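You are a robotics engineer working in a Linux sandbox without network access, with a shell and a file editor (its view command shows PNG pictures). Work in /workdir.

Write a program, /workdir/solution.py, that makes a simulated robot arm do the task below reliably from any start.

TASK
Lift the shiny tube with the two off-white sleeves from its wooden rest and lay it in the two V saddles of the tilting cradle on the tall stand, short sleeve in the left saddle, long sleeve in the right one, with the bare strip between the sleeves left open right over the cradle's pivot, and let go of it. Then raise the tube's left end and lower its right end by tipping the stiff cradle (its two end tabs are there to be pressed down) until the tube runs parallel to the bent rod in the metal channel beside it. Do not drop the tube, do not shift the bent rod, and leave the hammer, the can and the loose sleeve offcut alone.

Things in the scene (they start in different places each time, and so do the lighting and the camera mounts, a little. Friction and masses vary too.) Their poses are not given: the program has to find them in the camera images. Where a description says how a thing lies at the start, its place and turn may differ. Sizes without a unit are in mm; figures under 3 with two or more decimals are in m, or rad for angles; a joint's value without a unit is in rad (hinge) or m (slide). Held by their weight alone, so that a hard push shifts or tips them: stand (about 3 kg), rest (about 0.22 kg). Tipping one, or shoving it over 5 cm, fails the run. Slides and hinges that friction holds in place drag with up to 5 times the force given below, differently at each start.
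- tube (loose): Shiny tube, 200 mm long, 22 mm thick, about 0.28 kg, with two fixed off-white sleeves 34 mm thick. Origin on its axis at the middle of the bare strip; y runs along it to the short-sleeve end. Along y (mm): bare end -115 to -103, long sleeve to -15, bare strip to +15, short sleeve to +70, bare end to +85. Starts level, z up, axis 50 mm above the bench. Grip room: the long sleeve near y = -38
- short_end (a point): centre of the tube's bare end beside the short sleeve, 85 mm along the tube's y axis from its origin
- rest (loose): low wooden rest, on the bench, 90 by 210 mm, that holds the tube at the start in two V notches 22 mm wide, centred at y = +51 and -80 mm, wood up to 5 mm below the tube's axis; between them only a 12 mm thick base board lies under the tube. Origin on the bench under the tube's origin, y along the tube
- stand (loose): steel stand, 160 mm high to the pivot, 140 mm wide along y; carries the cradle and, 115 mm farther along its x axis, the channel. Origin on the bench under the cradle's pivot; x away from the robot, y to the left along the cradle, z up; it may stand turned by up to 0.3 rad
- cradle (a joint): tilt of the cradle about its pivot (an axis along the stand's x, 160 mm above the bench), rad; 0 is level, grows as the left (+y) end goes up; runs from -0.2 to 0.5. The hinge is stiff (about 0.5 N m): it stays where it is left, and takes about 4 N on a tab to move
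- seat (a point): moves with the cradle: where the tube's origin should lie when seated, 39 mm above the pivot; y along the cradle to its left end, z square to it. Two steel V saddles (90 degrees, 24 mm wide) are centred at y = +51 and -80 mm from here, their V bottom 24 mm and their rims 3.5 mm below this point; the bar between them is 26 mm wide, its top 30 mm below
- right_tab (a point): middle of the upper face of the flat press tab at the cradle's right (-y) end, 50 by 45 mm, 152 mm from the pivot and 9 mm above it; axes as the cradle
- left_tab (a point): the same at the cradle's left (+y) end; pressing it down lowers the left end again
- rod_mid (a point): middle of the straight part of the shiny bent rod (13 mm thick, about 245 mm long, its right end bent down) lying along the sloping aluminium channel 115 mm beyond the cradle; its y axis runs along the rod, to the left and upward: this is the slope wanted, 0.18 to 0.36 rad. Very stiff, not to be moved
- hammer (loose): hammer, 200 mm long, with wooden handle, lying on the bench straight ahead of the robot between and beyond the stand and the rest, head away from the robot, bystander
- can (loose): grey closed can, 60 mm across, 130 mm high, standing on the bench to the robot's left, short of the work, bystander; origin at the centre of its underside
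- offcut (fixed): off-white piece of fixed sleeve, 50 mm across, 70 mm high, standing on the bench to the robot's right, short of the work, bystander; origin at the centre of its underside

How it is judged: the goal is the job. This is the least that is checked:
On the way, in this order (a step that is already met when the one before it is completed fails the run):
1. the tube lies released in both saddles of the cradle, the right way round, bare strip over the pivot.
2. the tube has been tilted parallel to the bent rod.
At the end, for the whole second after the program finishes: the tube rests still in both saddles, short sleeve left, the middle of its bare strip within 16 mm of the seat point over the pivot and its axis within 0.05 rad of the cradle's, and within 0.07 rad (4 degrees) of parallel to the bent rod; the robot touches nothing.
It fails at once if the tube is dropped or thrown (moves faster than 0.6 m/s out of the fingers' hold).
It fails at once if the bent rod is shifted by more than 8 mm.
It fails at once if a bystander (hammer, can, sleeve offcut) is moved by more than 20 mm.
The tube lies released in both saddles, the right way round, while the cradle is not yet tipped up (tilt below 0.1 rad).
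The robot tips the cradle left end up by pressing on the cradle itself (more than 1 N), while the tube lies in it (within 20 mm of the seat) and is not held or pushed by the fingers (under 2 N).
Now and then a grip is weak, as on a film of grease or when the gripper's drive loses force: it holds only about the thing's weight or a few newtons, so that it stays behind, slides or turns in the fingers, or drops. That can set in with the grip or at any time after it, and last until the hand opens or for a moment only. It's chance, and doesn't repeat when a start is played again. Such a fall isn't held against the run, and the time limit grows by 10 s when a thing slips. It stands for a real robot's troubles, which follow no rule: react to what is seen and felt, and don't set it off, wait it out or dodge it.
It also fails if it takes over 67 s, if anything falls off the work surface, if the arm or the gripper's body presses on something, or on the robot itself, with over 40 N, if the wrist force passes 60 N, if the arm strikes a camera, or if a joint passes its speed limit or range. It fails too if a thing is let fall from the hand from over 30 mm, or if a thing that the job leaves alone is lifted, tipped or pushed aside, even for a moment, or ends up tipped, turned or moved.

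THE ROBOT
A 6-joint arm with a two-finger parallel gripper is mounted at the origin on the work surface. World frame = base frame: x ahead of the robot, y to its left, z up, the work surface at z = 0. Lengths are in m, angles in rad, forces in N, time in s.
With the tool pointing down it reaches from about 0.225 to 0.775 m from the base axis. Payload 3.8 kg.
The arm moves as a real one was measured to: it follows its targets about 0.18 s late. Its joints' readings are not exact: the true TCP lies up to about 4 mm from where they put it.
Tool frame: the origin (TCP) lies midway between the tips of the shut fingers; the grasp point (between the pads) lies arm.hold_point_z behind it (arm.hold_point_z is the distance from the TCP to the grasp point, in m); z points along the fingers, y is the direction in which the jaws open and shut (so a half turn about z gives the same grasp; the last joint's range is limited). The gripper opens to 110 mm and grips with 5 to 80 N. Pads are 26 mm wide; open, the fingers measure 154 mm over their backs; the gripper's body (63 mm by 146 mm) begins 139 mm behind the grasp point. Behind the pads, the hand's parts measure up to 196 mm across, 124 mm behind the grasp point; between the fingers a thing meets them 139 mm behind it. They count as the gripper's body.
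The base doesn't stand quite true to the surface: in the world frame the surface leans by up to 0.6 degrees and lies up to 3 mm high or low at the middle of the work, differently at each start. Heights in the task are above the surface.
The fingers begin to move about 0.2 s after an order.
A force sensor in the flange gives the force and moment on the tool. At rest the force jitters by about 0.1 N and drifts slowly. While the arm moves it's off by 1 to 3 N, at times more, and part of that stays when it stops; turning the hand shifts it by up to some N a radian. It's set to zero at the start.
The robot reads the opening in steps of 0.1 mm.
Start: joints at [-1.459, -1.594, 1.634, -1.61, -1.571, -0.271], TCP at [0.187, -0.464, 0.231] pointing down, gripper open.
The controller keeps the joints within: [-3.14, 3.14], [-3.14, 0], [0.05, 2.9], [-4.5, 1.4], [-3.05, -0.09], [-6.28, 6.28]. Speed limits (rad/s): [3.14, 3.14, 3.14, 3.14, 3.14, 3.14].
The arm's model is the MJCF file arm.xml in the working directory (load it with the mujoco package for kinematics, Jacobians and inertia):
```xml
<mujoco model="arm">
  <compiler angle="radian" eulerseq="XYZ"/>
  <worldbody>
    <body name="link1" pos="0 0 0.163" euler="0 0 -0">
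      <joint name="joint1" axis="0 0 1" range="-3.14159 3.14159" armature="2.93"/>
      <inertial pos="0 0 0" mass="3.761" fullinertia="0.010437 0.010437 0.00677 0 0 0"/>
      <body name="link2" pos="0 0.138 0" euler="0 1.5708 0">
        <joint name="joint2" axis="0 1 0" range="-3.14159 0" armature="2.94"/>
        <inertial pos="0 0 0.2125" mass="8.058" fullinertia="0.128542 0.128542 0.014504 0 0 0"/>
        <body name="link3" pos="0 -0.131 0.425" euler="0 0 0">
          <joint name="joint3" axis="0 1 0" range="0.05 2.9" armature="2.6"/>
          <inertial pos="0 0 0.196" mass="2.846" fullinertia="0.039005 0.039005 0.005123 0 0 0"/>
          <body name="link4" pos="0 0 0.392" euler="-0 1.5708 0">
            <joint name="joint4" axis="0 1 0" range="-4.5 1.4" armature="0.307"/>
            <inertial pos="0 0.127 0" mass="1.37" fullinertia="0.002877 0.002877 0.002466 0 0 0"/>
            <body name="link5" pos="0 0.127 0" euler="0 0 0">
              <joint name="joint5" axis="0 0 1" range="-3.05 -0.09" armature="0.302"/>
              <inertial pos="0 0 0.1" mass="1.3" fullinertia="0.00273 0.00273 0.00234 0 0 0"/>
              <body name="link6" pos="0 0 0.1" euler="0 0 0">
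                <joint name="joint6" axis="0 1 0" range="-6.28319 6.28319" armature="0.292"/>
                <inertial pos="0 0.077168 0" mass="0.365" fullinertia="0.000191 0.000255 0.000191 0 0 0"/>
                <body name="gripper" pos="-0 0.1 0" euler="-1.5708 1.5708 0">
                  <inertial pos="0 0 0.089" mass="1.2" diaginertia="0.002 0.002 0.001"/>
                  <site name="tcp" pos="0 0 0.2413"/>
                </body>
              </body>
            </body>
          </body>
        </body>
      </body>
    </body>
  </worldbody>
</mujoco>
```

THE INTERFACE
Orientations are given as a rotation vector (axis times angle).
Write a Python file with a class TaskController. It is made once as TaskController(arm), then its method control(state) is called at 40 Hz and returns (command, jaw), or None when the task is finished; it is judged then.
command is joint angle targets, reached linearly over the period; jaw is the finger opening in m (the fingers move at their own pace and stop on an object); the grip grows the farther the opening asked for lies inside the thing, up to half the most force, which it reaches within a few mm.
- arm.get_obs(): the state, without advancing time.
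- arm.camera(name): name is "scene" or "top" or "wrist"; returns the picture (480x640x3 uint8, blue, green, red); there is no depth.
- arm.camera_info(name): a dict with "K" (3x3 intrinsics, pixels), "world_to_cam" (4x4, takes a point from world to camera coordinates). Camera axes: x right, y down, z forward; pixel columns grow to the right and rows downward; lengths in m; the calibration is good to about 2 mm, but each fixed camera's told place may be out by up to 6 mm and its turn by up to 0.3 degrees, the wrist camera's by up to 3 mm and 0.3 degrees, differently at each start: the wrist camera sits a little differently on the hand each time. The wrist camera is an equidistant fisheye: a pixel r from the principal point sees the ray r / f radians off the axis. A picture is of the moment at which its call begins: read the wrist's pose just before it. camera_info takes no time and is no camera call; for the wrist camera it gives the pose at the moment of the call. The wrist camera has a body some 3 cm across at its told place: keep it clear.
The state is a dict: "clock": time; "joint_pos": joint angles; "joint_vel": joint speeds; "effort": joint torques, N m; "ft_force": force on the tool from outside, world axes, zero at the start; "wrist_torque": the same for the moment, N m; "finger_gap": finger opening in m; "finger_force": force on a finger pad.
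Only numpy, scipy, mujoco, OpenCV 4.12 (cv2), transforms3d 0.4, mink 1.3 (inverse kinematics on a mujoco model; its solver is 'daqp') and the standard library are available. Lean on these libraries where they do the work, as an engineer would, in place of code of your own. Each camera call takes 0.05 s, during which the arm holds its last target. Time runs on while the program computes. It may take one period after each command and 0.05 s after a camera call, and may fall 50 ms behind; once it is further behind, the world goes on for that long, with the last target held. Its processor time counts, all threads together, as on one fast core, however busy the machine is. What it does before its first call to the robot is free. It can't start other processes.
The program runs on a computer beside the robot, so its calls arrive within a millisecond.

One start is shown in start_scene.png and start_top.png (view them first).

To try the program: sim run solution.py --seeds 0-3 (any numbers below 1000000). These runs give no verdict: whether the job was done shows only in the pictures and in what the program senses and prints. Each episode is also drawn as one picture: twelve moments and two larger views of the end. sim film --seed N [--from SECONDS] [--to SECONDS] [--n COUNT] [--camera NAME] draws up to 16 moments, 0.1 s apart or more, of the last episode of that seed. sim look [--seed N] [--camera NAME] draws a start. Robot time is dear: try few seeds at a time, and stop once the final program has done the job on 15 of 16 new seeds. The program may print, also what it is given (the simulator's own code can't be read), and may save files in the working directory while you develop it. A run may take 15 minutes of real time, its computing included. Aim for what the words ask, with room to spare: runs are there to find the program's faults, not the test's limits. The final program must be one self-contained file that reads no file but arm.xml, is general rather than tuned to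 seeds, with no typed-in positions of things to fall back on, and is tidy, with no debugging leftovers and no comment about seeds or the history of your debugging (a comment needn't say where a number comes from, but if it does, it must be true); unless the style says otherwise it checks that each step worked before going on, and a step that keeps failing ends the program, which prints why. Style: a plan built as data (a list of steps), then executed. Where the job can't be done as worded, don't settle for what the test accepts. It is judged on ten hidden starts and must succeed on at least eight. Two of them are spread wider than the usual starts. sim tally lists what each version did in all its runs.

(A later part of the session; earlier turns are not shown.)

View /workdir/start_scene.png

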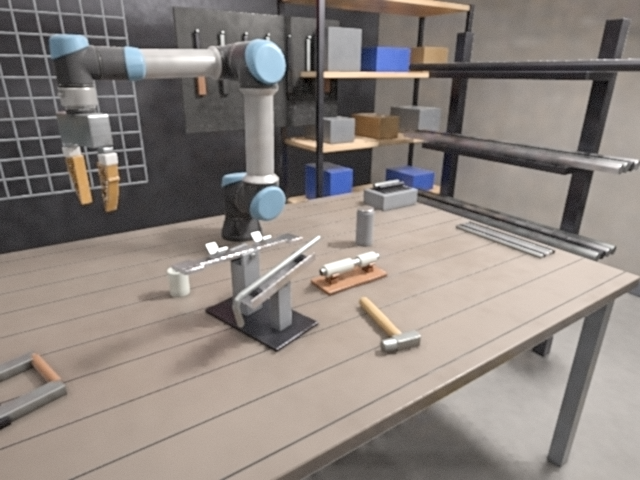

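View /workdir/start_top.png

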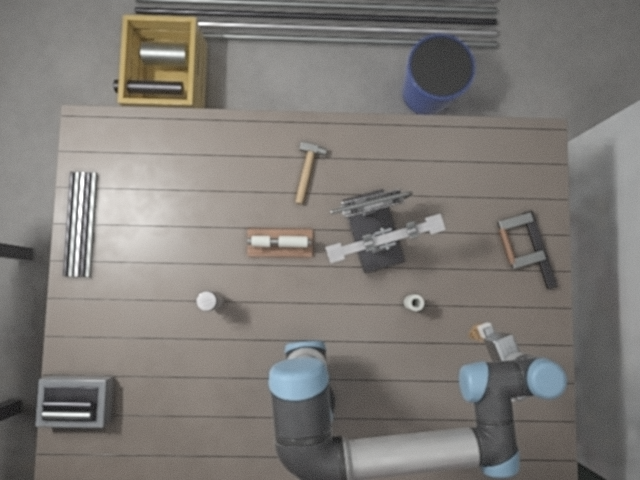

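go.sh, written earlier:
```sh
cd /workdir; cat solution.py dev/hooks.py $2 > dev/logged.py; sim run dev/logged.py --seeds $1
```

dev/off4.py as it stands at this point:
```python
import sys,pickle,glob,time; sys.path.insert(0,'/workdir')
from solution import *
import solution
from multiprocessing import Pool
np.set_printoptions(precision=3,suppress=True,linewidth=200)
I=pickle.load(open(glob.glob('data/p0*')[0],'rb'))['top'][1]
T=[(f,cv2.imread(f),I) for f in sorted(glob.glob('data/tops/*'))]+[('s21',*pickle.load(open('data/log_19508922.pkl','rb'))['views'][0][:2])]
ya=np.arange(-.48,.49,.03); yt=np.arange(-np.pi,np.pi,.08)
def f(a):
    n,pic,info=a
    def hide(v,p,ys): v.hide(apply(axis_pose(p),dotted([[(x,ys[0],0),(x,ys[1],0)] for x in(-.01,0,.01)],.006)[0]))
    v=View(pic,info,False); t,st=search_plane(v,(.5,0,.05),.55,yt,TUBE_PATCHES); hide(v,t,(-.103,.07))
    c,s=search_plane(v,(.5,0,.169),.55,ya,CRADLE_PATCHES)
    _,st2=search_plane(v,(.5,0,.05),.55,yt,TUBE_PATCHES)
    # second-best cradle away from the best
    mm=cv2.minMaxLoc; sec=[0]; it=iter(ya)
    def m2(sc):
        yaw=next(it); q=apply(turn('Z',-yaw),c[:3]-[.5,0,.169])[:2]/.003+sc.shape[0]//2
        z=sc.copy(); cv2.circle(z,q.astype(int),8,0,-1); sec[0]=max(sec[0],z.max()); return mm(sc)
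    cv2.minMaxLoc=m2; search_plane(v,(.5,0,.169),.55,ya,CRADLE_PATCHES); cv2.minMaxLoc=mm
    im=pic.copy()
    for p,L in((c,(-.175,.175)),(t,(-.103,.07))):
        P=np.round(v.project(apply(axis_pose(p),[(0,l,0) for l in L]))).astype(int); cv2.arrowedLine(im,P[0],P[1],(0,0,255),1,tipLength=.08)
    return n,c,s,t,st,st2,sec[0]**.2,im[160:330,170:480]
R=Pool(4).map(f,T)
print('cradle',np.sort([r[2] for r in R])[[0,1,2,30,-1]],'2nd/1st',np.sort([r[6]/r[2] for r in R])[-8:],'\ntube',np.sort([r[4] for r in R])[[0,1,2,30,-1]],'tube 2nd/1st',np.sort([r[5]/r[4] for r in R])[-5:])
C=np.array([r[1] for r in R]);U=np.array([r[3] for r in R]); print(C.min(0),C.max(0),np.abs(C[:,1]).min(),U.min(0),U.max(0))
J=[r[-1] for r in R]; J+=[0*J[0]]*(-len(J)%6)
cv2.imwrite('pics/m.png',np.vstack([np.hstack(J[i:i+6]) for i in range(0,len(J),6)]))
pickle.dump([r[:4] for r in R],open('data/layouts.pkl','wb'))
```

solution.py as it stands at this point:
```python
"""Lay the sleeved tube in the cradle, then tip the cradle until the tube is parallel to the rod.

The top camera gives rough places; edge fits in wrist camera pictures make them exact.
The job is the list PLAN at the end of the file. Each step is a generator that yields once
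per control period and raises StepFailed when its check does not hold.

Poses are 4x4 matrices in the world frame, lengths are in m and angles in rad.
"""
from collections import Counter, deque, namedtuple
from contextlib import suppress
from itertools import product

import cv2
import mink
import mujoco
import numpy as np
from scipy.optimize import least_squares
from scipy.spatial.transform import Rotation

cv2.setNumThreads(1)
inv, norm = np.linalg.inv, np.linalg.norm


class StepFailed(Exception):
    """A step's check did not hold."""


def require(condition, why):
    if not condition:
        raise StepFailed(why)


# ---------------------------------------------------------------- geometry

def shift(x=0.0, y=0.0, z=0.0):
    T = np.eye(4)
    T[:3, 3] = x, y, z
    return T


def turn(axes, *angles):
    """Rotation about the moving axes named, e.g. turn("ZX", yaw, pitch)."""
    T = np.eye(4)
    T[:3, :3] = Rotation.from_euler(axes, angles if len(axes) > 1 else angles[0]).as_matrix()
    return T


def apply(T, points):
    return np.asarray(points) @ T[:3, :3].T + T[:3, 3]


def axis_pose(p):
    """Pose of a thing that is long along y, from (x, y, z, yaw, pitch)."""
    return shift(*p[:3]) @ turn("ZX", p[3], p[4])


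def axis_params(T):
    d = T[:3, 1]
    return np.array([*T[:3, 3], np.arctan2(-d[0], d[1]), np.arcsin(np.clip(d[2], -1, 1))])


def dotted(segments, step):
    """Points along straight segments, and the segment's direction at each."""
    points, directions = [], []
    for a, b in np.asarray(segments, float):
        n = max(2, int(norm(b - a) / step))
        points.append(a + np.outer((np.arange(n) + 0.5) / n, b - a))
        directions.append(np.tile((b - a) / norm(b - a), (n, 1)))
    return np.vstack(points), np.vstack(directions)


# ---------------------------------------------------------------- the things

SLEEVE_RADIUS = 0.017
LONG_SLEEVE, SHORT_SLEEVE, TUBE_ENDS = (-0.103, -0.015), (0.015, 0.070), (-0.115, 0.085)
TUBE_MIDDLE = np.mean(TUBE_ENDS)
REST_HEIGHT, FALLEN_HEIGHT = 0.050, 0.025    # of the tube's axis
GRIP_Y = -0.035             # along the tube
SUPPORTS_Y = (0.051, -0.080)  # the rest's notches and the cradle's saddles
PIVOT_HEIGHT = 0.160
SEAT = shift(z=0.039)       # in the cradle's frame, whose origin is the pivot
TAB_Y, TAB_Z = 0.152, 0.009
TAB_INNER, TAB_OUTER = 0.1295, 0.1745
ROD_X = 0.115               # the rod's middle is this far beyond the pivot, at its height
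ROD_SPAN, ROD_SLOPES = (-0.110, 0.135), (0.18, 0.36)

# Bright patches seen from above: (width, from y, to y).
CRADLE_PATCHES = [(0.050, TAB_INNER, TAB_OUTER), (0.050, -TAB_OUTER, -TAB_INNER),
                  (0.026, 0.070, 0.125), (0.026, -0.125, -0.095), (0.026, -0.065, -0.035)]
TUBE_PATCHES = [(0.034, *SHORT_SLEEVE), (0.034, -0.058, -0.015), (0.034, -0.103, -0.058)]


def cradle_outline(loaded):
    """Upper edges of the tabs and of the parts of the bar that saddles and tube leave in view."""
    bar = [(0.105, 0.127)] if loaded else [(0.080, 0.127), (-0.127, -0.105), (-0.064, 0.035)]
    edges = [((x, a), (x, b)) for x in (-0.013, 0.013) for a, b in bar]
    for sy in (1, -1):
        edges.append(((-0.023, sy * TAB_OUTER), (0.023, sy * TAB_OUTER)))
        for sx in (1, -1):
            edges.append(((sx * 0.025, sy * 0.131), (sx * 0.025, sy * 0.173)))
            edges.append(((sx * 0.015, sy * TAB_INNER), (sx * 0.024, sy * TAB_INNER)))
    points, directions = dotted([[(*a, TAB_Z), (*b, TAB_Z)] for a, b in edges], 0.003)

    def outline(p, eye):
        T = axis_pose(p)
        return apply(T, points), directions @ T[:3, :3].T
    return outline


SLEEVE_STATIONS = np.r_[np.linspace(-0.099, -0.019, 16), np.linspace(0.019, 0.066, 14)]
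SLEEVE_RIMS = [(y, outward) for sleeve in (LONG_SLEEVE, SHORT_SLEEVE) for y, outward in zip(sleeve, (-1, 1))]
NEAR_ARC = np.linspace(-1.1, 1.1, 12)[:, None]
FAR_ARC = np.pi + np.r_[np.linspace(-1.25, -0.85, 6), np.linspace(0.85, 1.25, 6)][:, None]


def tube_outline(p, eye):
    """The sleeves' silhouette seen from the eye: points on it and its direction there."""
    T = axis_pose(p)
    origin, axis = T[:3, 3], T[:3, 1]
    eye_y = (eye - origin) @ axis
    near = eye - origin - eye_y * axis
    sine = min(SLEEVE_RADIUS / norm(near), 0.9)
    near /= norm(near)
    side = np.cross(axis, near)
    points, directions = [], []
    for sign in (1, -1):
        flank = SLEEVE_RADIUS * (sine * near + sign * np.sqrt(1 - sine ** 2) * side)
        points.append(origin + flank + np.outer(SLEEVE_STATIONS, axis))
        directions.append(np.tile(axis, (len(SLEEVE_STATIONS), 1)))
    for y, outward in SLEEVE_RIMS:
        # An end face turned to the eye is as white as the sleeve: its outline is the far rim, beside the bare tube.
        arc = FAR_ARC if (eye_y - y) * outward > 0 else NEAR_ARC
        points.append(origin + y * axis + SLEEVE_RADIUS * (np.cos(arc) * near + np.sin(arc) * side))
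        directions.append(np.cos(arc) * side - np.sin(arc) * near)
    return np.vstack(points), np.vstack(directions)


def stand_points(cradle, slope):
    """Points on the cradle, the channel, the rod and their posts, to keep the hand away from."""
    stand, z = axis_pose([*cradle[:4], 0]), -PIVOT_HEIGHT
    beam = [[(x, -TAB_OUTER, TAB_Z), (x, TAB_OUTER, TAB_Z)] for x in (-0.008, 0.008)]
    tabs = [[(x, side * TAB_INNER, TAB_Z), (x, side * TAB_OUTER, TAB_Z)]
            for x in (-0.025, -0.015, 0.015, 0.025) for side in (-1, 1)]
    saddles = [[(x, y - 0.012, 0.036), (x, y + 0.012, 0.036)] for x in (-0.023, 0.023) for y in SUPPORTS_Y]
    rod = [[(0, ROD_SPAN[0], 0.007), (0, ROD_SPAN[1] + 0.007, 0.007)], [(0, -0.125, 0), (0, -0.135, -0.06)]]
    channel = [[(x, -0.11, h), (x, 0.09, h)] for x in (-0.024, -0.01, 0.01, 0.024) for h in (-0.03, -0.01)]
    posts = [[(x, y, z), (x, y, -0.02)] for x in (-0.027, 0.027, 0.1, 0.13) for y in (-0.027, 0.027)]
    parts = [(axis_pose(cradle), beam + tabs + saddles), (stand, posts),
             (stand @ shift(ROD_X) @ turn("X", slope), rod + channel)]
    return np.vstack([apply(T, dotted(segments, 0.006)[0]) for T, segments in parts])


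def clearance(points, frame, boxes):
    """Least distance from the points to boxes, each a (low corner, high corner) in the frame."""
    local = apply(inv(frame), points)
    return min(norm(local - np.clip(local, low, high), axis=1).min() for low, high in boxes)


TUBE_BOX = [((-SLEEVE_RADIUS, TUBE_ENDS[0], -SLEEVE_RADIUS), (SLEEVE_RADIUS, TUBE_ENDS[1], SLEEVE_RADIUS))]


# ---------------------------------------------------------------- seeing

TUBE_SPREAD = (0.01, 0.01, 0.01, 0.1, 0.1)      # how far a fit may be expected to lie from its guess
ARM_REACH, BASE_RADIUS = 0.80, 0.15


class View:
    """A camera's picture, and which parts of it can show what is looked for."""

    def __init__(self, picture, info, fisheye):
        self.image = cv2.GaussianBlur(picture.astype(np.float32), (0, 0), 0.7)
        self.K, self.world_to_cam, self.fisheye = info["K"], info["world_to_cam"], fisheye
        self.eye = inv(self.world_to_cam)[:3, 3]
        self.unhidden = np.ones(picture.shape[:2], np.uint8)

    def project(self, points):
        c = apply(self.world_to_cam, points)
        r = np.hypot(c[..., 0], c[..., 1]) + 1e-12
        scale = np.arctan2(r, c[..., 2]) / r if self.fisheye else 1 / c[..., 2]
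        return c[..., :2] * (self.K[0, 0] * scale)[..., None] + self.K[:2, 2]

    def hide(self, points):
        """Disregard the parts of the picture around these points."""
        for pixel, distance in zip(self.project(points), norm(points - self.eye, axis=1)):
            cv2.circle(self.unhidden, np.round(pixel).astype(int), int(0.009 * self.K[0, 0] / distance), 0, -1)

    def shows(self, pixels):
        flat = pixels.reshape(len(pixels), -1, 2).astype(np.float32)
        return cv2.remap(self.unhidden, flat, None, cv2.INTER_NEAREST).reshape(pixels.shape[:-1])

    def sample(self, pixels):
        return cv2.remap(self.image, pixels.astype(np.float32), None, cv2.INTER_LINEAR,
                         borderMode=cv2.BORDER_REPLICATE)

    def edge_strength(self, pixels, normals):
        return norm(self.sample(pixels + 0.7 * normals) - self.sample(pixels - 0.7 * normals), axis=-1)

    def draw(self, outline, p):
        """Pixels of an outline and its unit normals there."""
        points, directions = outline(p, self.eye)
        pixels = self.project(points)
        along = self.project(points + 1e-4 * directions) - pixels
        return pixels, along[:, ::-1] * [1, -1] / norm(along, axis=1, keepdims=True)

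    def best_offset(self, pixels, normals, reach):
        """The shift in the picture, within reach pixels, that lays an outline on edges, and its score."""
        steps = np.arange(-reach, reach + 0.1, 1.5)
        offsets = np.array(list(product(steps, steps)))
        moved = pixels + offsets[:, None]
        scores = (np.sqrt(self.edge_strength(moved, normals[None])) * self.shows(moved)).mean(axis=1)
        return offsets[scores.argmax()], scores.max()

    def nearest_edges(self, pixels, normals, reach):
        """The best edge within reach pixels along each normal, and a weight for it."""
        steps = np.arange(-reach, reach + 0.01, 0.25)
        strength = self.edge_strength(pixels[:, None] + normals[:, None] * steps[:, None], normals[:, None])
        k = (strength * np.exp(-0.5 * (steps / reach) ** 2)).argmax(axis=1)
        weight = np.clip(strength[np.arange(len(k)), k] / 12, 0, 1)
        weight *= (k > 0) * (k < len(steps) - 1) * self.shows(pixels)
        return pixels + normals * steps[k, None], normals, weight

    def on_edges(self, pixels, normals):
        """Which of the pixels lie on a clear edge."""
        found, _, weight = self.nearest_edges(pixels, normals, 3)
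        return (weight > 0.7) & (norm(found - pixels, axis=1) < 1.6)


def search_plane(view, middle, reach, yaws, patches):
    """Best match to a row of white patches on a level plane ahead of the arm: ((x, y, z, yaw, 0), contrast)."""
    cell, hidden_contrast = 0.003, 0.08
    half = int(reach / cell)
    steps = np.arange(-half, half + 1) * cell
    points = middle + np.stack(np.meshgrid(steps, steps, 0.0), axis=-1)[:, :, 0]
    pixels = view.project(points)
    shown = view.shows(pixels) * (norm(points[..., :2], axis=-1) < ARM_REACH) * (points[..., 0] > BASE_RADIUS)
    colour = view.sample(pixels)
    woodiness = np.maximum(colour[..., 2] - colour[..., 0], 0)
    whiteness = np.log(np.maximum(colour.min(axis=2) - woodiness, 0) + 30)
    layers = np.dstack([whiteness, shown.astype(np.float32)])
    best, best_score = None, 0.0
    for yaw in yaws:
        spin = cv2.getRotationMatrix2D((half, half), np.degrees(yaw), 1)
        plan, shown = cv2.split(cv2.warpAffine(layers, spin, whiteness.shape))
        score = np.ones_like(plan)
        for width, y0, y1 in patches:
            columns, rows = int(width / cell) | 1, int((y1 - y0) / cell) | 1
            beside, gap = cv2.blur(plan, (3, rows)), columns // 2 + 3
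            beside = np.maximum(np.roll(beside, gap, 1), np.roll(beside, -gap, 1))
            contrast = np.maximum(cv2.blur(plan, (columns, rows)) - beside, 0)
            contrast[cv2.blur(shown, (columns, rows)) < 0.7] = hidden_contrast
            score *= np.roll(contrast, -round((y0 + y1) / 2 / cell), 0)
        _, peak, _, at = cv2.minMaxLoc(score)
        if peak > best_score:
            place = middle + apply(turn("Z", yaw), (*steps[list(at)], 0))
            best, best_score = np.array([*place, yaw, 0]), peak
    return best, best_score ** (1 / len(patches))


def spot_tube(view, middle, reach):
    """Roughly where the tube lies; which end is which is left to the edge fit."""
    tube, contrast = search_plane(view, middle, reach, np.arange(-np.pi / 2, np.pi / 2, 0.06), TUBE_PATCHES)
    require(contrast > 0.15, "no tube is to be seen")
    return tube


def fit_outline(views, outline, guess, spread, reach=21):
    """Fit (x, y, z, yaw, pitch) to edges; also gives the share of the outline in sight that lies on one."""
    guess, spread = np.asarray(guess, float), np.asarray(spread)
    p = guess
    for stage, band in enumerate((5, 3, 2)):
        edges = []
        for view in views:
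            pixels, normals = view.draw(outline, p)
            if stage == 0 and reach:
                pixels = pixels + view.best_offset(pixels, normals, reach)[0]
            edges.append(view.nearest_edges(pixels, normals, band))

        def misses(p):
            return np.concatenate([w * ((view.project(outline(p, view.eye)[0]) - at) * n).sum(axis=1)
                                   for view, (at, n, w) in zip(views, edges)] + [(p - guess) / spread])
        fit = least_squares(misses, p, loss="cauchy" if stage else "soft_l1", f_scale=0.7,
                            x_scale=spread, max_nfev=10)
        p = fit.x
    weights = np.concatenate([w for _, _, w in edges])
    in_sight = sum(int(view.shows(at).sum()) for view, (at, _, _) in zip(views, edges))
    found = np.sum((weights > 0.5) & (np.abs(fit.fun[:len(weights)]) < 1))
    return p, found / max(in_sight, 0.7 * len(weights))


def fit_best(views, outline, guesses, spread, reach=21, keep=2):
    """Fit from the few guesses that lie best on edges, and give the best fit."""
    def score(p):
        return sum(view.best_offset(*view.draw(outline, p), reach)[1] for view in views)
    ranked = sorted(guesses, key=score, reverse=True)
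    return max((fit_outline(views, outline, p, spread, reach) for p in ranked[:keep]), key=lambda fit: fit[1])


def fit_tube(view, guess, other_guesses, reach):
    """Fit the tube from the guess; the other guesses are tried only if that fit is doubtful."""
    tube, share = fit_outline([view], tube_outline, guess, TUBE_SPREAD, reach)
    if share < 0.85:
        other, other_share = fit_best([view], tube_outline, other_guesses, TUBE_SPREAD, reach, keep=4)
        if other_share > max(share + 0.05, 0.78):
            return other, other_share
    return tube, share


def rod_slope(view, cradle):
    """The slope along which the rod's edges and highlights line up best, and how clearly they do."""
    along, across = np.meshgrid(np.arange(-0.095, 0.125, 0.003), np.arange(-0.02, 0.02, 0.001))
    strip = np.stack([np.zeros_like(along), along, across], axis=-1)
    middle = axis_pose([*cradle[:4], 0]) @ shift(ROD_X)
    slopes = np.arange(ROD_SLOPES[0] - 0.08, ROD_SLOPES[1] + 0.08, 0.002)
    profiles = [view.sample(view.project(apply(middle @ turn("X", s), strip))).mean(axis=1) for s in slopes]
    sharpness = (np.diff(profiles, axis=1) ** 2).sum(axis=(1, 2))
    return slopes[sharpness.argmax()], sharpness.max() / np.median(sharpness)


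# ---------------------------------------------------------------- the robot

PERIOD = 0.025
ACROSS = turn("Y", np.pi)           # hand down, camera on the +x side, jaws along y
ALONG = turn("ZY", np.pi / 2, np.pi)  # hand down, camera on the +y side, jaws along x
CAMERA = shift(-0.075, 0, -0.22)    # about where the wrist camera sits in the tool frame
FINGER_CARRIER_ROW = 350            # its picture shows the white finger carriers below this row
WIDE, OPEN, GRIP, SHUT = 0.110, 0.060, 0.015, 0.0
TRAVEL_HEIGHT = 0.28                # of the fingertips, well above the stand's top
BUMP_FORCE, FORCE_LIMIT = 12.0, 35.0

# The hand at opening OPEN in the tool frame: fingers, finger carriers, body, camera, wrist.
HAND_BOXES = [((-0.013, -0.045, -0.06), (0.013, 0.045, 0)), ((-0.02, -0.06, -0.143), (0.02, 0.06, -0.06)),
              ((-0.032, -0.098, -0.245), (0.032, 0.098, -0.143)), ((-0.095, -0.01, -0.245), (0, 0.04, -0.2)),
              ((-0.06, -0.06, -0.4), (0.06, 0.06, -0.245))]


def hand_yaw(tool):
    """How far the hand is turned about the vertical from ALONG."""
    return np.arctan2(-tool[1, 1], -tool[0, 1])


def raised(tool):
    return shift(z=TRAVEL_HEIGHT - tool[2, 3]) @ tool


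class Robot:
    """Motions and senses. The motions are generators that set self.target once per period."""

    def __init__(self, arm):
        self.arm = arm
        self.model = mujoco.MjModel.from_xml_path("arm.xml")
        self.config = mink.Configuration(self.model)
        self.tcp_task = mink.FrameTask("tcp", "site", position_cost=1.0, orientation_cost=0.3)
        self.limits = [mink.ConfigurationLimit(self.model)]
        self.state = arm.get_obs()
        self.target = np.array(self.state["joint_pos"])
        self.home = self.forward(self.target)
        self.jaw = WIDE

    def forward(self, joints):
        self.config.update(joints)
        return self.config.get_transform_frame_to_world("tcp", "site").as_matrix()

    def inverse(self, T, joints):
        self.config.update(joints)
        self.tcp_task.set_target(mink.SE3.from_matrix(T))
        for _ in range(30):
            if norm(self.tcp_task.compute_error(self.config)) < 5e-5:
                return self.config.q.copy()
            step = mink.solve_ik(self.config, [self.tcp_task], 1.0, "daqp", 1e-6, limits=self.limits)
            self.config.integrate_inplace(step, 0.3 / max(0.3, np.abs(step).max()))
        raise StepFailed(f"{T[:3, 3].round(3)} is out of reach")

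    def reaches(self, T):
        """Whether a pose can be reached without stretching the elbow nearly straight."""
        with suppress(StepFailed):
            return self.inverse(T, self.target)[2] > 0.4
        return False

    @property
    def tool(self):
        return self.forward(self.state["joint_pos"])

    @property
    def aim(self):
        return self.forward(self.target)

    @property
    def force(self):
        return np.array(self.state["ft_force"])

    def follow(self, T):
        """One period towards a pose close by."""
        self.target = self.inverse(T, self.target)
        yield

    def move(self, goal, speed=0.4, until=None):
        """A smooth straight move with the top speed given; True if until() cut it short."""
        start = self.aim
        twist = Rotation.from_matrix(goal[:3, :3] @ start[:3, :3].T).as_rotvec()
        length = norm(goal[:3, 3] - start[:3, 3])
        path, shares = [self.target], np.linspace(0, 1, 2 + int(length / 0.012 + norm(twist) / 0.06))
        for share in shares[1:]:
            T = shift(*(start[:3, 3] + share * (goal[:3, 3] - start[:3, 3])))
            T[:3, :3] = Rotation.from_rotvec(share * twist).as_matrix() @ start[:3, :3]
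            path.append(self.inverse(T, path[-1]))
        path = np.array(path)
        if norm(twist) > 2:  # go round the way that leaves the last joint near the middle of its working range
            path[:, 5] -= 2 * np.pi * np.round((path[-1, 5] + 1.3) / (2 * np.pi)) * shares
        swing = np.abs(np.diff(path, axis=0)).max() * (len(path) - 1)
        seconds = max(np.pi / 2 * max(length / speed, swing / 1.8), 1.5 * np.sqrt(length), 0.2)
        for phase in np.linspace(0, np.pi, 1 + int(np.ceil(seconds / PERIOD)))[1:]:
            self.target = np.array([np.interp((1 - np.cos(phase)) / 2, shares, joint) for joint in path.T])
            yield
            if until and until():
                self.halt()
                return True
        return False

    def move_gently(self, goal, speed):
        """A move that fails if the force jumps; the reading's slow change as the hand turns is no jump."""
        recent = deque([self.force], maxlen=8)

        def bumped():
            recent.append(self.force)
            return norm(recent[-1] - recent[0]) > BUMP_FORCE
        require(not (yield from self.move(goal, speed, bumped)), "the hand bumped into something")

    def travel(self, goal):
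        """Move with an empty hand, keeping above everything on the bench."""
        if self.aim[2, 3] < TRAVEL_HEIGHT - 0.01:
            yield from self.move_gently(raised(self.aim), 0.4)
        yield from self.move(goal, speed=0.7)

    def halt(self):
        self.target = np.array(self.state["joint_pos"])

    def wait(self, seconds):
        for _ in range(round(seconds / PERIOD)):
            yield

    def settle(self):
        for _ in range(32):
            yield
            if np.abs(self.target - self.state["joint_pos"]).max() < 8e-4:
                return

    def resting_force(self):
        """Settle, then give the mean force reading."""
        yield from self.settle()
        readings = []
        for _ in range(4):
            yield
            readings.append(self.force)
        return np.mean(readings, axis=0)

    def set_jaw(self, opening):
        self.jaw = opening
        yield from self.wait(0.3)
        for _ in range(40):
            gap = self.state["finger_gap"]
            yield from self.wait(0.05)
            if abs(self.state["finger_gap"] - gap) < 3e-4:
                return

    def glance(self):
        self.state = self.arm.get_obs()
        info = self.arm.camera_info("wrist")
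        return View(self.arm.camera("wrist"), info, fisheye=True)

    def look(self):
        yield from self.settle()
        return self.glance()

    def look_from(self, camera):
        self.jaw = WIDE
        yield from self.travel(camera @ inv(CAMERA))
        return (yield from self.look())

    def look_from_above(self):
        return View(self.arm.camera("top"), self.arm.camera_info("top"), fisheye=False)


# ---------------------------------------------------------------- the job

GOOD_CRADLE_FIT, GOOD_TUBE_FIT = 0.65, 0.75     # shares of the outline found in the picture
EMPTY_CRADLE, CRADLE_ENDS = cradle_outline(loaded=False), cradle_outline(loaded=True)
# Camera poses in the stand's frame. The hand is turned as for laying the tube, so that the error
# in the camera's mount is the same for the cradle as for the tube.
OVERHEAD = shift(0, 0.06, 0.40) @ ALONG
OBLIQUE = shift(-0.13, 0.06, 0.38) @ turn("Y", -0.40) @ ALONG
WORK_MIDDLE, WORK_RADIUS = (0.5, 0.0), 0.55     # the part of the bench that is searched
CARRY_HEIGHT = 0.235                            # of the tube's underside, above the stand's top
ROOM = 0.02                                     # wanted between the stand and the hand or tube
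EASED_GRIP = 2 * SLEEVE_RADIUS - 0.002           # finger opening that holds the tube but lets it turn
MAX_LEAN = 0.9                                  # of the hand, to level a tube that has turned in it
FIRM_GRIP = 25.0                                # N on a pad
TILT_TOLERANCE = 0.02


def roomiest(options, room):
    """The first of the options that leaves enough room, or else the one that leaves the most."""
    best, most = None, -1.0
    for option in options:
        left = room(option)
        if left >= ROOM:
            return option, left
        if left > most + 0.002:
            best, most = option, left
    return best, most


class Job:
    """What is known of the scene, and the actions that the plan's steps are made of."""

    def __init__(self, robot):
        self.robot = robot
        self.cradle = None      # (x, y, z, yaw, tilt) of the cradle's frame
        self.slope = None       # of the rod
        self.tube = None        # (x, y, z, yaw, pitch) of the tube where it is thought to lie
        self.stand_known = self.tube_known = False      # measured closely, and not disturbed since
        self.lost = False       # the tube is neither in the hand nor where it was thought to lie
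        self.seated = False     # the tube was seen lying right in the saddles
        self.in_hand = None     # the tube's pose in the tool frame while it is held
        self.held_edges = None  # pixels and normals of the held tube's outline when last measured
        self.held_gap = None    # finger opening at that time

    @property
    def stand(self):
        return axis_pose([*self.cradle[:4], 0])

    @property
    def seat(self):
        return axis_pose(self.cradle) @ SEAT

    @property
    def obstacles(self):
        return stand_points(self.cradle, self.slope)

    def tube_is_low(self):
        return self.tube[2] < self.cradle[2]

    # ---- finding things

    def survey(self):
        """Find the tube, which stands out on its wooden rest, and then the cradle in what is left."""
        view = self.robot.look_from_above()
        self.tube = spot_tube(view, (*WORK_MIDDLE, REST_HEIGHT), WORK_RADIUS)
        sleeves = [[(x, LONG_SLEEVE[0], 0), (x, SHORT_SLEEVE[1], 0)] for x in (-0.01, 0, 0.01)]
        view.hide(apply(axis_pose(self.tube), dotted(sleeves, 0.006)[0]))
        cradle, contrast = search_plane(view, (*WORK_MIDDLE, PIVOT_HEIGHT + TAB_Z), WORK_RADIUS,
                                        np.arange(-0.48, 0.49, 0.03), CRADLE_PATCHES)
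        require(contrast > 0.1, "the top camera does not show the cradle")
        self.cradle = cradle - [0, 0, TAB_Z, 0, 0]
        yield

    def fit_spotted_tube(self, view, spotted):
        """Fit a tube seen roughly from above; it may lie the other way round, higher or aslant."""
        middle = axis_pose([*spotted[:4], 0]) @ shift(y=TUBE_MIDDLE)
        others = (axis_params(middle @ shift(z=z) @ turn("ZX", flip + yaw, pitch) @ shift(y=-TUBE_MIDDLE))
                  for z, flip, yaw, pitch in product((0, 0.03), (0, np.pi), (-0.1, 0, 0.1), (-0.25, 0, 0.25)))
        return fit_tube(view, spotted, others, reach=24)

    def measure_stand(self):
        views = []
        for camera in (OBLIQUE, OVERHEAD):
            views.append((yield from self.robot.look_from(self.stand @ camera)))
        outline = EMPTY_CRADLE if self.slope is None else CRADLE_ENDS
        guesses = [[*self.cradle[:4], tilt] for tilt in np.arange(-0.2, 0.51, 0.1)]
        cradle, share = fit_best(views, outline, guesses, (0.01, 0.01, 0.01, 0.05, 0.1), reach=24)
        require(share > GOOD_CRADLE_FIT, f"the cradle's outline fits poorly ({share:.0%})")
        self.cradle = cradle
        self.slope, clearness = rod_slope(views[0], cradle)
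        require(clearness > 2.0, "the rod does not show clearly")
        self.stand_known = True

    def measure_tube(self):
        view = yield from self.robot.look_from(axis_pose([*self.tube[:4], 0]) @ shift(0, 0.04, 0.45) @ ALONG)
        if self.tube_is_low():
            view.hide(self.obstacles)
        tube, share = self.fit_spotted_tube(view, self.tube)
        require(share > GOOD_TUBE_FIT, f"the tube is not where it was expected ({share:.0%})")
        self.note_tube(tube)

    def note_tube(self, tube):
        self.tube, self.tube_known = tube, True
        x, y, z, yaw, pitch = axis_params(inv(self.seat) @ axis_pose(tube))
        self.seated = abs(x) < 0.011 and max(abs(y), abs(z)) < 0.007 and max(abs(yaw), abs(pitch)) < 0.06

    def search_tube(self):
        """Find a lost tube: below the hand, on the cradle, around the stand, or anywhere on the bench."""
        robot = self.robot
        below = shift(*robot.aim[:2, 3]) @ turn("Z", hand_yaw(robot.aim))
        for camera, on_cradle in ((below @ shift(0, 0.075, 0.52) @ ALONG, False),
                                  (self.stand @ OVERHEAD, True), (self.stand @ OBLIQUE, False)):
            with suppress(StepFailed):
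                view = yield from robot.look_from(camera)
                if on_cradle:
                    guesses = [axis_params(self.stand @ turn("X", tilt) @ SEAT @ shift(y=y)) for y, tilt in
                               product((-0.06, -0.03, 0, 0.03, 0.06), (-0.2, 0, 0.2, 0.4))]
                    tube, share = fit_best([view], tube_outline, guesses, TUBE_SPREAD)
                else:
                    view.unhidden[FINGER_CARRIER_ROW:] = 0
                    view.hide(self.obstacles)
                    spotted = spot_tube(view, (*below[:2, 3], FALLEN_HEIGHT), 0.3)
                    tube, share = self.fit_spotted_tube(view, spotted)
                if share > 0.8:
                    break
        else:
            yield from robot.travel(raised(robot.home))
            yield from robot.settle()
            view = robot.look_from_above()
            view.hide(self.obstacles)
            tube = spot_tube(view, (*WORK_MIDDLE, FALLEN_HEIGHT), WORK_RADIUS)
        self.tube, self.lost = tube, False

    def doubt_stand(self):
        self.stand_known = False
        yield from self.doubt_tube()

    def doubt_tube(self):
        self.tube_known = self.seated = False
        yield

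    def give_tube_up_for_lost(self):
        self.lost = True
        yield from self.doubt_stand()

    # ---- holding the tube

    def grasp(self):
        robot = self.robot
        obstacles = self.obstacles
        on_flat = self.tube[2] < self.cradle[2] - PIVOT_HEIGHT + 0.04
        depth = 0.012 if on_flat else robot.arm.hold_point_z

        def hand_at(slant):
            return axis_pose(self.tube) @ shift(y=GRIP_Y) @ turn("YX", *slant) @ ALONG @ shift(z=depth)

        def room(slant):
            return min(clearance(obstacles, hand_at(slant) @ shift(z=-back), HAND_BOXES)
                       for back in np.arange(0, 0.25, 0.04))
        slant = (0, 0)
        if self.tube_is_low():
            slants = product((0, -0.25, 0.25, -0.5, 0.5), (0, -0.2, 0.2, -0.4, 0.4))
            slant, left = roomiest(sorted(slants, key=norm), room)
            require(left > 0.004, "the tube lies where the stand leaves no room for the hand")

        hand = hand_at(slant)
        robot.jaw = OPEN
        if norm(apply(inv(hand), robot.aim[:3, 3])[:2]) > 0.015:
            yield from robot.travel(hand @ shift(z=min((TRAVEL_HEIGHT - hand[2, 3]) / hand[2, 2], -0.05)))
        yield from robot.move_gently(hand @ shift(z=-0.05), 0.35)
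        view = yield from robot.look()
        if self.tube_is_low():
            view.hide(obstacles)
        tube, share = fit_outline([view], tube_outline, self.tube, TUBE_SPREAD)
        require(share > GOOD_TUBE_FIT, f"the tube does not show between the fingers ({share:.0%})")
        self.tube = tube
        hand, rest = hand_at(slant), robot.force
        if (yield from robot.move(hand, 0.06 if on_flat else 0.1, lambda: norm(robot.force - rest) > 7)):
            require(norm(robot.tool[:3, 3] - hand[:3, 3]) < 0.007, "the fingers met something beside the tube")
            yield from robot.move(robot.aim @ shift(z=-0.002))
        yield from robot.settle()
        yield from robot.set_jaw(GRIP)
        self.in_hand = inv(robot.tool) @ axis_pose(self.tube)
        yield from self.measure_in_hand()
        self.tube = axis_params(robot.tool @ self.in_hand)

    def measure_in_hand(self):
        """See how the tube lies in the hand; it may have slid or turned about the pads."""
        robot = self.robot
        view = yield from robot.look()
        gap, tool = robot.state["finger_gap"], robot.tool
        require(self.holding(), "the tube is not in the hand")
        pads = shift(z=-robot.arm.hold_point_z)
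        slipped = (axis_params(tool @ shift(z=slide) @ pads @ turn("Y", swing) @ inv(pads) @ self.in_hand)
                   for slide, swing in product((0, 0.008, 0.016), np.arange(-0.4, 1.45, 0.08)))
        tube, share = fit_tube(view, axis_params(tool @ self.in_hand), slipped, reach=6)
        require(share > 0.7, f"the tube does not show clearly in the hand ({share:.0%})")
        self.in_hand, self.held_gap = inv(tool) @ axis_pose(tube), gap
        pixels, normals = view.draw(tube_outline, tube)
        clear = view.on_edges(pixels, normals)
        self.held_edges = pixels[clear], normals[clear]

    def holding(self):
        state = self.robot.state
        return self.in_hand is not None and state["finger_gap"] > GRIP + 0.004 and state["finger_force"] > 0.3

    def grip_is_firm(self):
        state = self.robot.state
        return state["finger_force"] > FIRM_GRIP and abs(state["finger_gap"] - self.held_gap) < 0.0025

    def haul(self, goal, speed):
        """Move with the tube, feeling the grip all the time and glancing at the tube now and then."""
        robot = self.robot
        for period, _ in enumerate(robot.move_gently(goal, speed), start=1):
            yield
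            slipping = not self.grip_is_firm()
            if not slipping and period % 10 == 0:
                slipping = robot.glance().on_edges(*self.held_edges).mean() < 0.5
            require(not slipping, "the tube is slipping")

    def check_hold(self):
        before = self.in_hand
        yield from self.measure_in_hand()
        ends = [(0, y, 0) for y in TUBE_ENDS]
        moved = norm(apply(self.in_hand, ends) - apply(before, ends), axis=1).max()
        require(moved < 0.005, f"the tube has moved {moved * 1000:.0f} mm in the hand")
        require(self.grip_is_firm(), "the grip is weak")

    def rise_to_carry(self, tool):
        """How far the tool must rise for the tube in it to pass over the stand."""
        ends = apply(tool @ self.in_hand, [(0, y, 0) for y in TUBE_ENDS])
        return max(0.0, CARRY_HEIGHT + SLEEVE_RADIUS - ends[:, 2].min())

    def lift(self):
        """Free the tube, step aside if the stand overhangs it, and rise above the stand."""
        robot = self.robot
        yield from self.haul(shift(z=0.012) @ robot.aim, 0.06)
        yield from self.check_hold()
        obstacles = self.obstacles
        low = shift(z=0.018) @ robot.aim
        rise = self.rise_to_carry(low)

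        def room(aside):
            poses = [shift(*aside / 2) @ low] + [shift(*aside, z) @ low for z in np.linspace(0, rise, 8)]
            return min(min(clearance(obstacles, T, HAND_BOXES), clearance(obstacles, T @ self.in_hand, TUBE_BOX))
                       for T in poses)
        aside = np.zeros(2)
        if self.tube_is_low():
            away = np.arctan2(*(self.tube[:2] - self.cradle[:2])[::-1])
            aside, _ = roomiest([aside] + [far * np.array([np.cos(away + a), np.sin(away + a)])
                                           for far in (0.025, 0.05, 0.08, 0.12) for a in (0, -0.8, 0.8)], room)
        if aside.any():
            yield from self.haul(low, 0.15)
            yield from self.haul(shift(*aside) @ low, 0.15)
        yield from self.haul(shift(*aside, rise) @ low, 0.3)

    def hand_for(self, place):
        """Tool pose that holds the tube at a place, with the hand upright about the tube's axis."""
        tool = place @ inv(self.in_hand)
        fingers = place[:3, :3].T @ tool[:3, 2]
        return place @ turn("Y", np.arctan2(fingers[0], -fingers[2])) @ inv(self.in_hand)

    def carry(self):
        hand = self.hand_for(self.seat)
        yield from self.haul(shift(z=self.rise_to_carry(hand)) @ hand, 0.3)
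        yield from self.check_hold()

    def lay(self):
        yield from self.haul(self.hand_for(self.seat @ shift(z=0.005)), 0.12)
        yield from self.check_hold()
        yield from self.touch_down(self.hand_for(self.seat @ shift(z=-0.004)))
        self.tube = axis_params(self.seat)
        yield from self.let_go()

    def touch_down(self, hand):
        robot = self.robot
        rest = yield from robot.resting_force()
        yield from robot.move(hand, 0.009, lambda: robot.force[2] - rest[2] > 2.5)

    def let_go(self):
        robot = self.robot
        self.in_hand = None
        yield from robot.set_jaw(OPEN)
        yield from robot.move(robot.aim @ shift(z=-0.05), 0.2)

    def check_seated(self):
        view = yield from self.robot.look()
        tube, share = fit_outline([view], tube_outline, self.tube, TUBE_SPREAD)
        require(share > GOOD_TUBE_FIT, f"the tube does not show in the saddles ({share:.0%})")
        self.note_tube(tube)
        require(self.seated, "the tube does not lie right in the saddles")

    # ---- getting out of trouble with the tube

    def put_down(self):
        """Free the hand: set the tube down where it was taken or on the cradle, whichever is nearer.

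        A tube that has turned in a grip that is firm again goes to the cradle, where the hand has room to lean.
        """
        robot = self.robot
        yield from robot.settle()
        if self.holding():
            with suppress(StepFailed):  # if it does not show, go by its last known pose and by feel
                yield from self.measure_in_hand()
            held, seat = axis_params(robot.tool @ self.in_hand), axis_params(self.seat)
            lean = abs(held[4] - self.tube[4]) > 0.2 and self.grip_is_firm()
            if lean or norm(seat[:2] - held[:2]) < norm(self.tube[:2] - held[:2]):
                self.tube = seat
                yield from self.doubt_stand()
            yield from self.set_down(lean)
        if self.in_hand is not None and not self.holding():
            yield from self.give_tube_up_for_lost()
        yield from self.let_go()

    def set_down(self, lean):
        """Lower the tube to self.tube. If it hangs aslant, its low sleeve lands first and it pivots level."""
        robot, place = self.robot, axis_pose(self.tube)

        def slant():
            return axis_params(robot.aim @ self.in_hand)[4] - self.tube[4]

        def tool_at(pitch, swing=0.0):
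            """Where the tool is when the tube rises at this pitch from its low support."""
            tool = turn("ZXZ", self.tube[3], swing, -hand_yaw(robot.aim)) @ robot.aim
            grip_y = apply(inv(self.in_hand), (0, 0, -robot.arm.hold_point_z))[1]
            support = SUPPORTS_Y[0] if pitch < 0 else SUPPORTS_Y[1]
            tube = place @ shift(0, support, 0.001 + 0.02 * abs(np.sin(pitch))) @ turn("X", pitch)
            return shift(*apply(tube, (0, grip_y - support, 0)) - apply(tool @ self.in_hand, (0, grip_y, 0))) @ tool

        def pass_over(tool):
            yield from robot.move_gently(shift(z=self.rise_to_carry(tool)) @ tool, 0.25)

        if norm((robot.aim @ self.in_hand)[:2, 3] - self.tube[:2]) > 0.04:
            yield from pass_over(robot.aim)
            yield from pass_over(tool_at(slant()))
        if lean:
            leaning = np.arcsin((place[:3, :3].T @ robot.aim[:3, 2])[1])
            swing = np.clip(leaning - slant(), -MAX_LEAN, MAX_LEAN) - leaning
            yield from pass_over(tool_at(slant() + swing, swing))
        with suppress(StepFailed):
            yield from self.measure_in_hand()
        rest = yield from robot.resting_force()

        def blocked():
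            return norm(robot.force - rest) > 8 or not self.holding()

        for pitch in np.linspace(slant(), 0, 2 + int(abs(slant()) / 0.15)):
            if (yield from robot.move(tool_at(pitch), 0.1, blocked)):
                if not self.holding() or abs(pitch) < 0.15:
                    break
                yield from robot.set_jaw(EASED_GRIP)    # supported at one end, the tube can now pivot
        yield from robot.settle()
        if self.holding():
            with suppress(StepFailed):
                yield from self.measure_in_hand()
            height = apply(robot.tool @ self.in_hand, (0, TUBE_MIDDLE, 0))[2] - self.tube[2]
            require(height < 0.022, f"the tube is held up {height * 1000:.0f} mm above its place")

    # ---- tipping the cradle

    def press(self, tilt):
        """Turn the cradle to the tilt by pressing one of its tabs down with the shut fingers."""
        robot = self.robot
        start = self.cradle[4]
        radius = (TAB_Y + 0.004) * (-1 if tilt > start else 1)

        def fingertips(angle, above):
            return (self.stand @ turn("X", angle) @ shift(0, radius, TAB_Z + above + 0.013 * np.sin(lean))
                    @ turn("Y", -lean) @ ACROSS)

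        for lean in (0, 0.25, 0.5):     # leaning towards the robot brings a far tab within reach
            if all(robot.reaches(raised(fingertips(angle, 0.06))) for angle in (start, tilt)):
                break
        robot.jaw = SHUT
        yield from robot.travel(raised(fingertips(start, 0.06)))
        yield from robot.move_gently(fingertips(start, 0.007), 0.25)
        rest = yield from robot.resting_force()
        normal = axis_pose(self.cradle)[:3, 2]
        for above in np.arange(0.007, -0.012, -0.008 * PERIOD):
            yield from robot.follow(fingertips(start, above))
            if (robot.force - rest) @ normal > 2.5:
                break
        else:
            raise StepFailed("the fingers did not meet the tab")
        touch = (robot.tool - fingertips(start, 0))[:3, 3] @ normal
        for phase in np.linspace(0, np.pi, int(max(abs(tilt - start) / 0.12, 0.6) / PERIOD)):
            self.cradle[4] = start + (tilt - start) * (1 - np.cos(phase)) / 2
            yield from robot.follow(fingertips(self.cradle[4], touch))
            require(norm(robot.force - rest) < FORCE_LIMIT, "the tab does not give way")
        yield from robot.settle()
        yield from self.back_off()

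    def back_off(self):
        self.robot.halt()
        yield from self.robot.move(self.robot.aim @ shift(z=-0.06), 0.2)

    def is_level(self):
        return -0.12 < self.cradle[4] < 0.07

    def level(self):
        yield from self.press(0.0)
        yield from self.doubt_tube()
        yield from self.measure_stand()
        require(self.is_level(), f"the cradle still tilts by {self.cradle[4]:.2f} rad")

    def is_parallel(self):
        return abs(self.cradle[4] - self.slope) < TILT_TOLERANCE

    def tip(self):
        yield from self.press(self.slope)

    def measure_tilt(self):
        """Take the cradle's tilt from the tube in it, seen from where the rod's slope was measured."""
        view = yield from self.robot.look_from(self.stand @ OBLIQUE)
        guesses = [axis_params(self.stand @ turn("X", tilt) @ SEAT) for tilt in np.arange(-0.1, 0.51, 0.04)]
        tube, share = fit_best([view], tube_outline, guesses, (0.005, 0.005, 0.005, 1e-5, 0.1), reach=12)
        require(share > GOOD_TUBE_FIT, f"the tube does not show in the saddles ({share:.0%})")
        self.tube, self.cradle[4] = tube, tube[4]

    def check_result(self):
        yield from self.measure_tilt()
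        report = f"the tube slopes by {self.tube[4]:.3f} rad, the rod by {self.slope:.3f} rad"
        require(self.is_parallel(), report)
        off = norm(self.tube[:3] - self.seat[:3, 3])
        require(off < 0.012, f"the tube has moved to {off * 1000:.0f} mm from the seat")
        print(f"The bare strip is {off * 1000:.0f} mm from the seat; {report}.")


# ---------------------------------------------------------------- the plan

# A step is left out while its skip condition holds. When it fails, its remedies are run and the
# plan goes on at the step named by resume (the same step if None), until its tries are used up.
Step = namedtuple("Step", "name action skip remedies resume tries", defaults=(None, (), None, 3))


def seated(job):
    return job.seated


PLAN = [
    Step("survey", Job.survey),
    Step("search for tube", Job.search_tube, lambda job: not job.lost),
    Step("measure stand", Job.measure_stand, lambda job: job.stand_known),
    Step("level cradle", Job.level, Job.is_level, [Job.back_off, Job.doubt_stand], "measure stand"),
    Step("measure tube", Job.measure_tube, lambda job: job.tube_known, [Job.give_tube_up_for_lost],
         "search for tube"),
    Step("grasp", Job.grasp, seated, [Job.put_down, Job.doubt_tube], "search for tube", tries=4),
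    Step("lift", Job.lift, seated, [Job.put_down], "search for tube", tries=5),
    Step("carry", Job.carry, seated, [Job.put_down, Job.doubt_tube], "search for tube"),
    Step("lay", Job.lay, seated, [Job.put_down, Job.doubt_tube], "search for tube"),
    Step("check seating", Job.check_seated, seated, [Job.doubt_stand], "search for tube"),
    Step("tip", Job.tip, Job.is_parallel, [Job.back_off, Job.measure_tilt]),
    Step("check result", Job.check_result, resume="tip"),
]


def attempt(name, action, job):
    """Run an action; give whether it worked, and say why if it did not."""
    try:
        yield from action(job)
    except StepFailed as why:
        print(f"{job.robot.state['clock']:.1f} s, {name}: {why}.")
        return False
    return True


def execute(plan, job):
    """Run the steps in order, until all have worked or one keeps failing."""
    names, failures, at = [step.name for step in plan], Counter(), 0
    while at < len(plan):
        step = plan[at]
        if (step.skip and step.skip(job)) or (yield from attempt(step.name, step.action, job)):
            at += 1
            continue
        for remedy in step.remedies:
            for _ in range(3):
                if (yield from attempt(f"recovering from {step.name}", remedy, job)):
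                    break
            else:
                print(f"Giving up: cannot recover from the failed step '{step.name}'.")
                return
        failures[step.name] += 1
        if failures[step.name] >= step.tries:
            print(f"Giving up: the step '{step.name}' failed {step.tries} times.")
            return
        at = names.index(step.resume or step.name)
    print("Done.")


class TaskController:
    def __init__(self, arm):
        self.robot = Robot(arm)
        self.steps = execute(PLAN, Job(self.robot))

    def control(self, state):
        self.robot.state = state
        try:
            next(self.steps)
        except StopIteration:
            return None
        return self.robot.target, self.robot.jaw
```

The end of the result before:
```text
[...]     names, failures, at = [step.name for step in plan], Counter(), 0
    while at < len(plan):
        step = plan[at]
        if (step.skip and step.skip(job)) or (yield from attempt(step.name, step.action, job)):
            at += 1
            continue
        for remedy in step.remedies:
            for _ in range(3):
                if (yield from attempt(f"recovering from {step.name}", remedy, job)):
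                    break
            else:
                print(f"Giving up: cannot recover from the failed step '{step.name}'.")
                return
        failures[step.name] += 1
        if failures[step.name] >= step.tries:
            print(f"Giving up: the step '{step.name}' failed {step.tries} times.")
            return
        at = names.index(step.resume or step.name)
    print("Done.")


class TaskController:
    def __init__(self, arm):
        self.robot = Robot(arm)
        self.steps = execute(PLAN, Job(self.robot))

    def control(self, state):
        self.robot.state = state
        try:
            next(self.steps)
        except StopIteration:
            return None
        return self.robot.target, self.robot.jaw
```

```bash
cd /workdir; python - <<'E'
s=open('solution.py').read()
def rep(a,b):
    global s
    assert s.count(a)==1,(s.count(a),a)
    s=s.replace(a,b)
def cut(a,b,new):
    global s
    i=s.index(a); j=s.index(b,i); s=s[:i]+new+s[j:]
cut("REST_HEIGHT, FALLEN","# Bright patches",'''REST_HEIGHT, FALLEN_HEIGHT = 0.050, 0.025   # of the tube's axis
GRIP_Y = -0.035                             # along the tube
SUPPORTS_Y = (0.051, -0.080)                # the rest's notches and the cradle's saddles
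PIVOT_HEIGHT = 0.160
SEAT = shift(z=0.039)                       # in the cradle's frame, whose origin is the pivot
TAB_Y, TAB_Z = 0.152, 0.009
TAB_INNER, TAB_OUTER = 0.1295, 0.1745
ROD_X = 0.115                               # the rod's middle is this far beyond the pivot, at its height
ROD_SPAN, ROD_SLOPES = (-0.110, 0.135), (0.18, 0.36)

''')
cut("ACROSS = turn","BUMP_FORCE, FORCE",'''ACROSS = turn("Y", np.pi)               # hand down, camera on the +x side, jaws along y
ALONG = turn("ZY", np.pi / 2, np.pi)    # hand down, camera on the +y side, jaws along x
CAMERA = shift(-0.075, 0, -0.22)        # about where the wrist camera sits in the tool frame
FINGER_CARRIER_ROW = 350                # its picture shows the white finger carriers below this row
PAD_HALF_WIDTH = 0.013
WIDE, OPEN, GRIP, SHUT = 0.110, 0.060, 0.015, 0.0
TRAVEL_HEIGHT = 0.28                    # of the fingertips, well above the stand's top
''')
rep("- 0.002           # finger","- 0.002          # finger")
rep("def search_plane(view, middle, reach,","def search_plane(view, middle, radius,"); rep("int(reach / cell)","int(radius / cell)")
rep("def spot_tube(view, middle, reach)","def spot_tube(view, middle, radius)"); rep("search_plane(view, middle, reach, np","search_plane(view, middle, radius, np")
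rep("self.held_gap = None    #","self.held_gap = 0.0     #")
rep('''        if norm(apply(inv(hand), robot.aim[:3, 3])[:2]) > 0.015:
''','''        offset = inv(hand) @ robot.aim
        if norm(offset[:2, 3]) > 0.015 or Rotation.from_matrix(offset[:3, :3]).magnitude() > 0.2:
''')
cut("        def fingertips(angle","        robot.jaw = SHUT",'''        def fingertips(angle, above):
            """The tool square to the tab, with the lowest corner of the fingertips this far above it."""
            tip = shift(0, radius, TAB_Z + above + PAD_HALF_WIDTH * np.sin(lean))
            return self.stand @ turn("X", angle) @ tip @ turn("Y", -lean) @ ACROSS

        for lean in (0, 0.25, 0.5):     # leaning towards the robot brings a far tab within reach
            if all(robot.reaches(raised(fingertips(angle, 0.06))) for angle in (start, tilt)):
                break
''')
rep("    def grasp(self):\n",'''    def grasp(self):
        """Grip the long sleeve, with the hand slanted if the stand is in the way of an upright one."""
''')
open('solution.py','w').write(s)
import pickle,numpy as np
R=pickle.load(open('data/layouts.pkl','rb'))
k=sorted(R,key=lambda r:-np.hypot(r[1][0]+.28*np.sin(r[1][3]),r[1][1]-.28*np.cos(r[1][3])))
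for r in k[:3]: print(r[0],r[1].round(2))
E
cat > dev/lean.py <<'E'
_re=Robot.reaches
def _r(s,T):
    o=_re(s,T); print('   reaches',o,T[:3,2].round(2)); return o
Robot.reaches=_r
E
(echo "ZTRIG=0.2;DELAY=1.2;DUR=0.3;JAW=0.045;FAKE=False"; cat dev/emu.py) > dev/e1.py; bash dev/go.sh 12 dev/e1.py
```

```text
data/tops/115.png [ 0.49 -0.34  0.17  0.21  0.  ]
data/tops/142.png [ 0.54 -0.27  0.17  0.27  0.  ]
data/tops/114.png [ 0.54 -0.3   0.17  0.12  0.  ]
seed 12: ran (43.28 s, 0.78 s of it while the program computed)
  peaks (forces smoothed over 0.04 s; joint_speed as a share of its limit): {'wrist_N': 8.24, 'joint_speed': 0.56}
  printed:
      0.3 measure stand [ 0.441 -0.15   0.162 -0.203 -0.068] 0.236
      3.9 measure tube [ 0.561  0.297  0.051 -0.711 -0.011] 0.236
    12.0 s, carry: the tube is slipping.
      14.1 measure stand [ 0.441 -0.15   0.162 -0.203 -0.071] 0.238
      17.0 measure tube [ 0.53   0.091  0.016 -0.489 -0.025] 0.238
      31.9 check seating [-0.0001 -0.0001 -0.002   0.0008 -0.0073] 0.238
    The bare strip is 2 mm from the seat; the tube slopes by 0.236 rad, the rod by 0.238 rad.
    Done.
    LOG 20804716
seed 12 drawn, picture: /workdir/pics/film_41_12.png
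1 run
```

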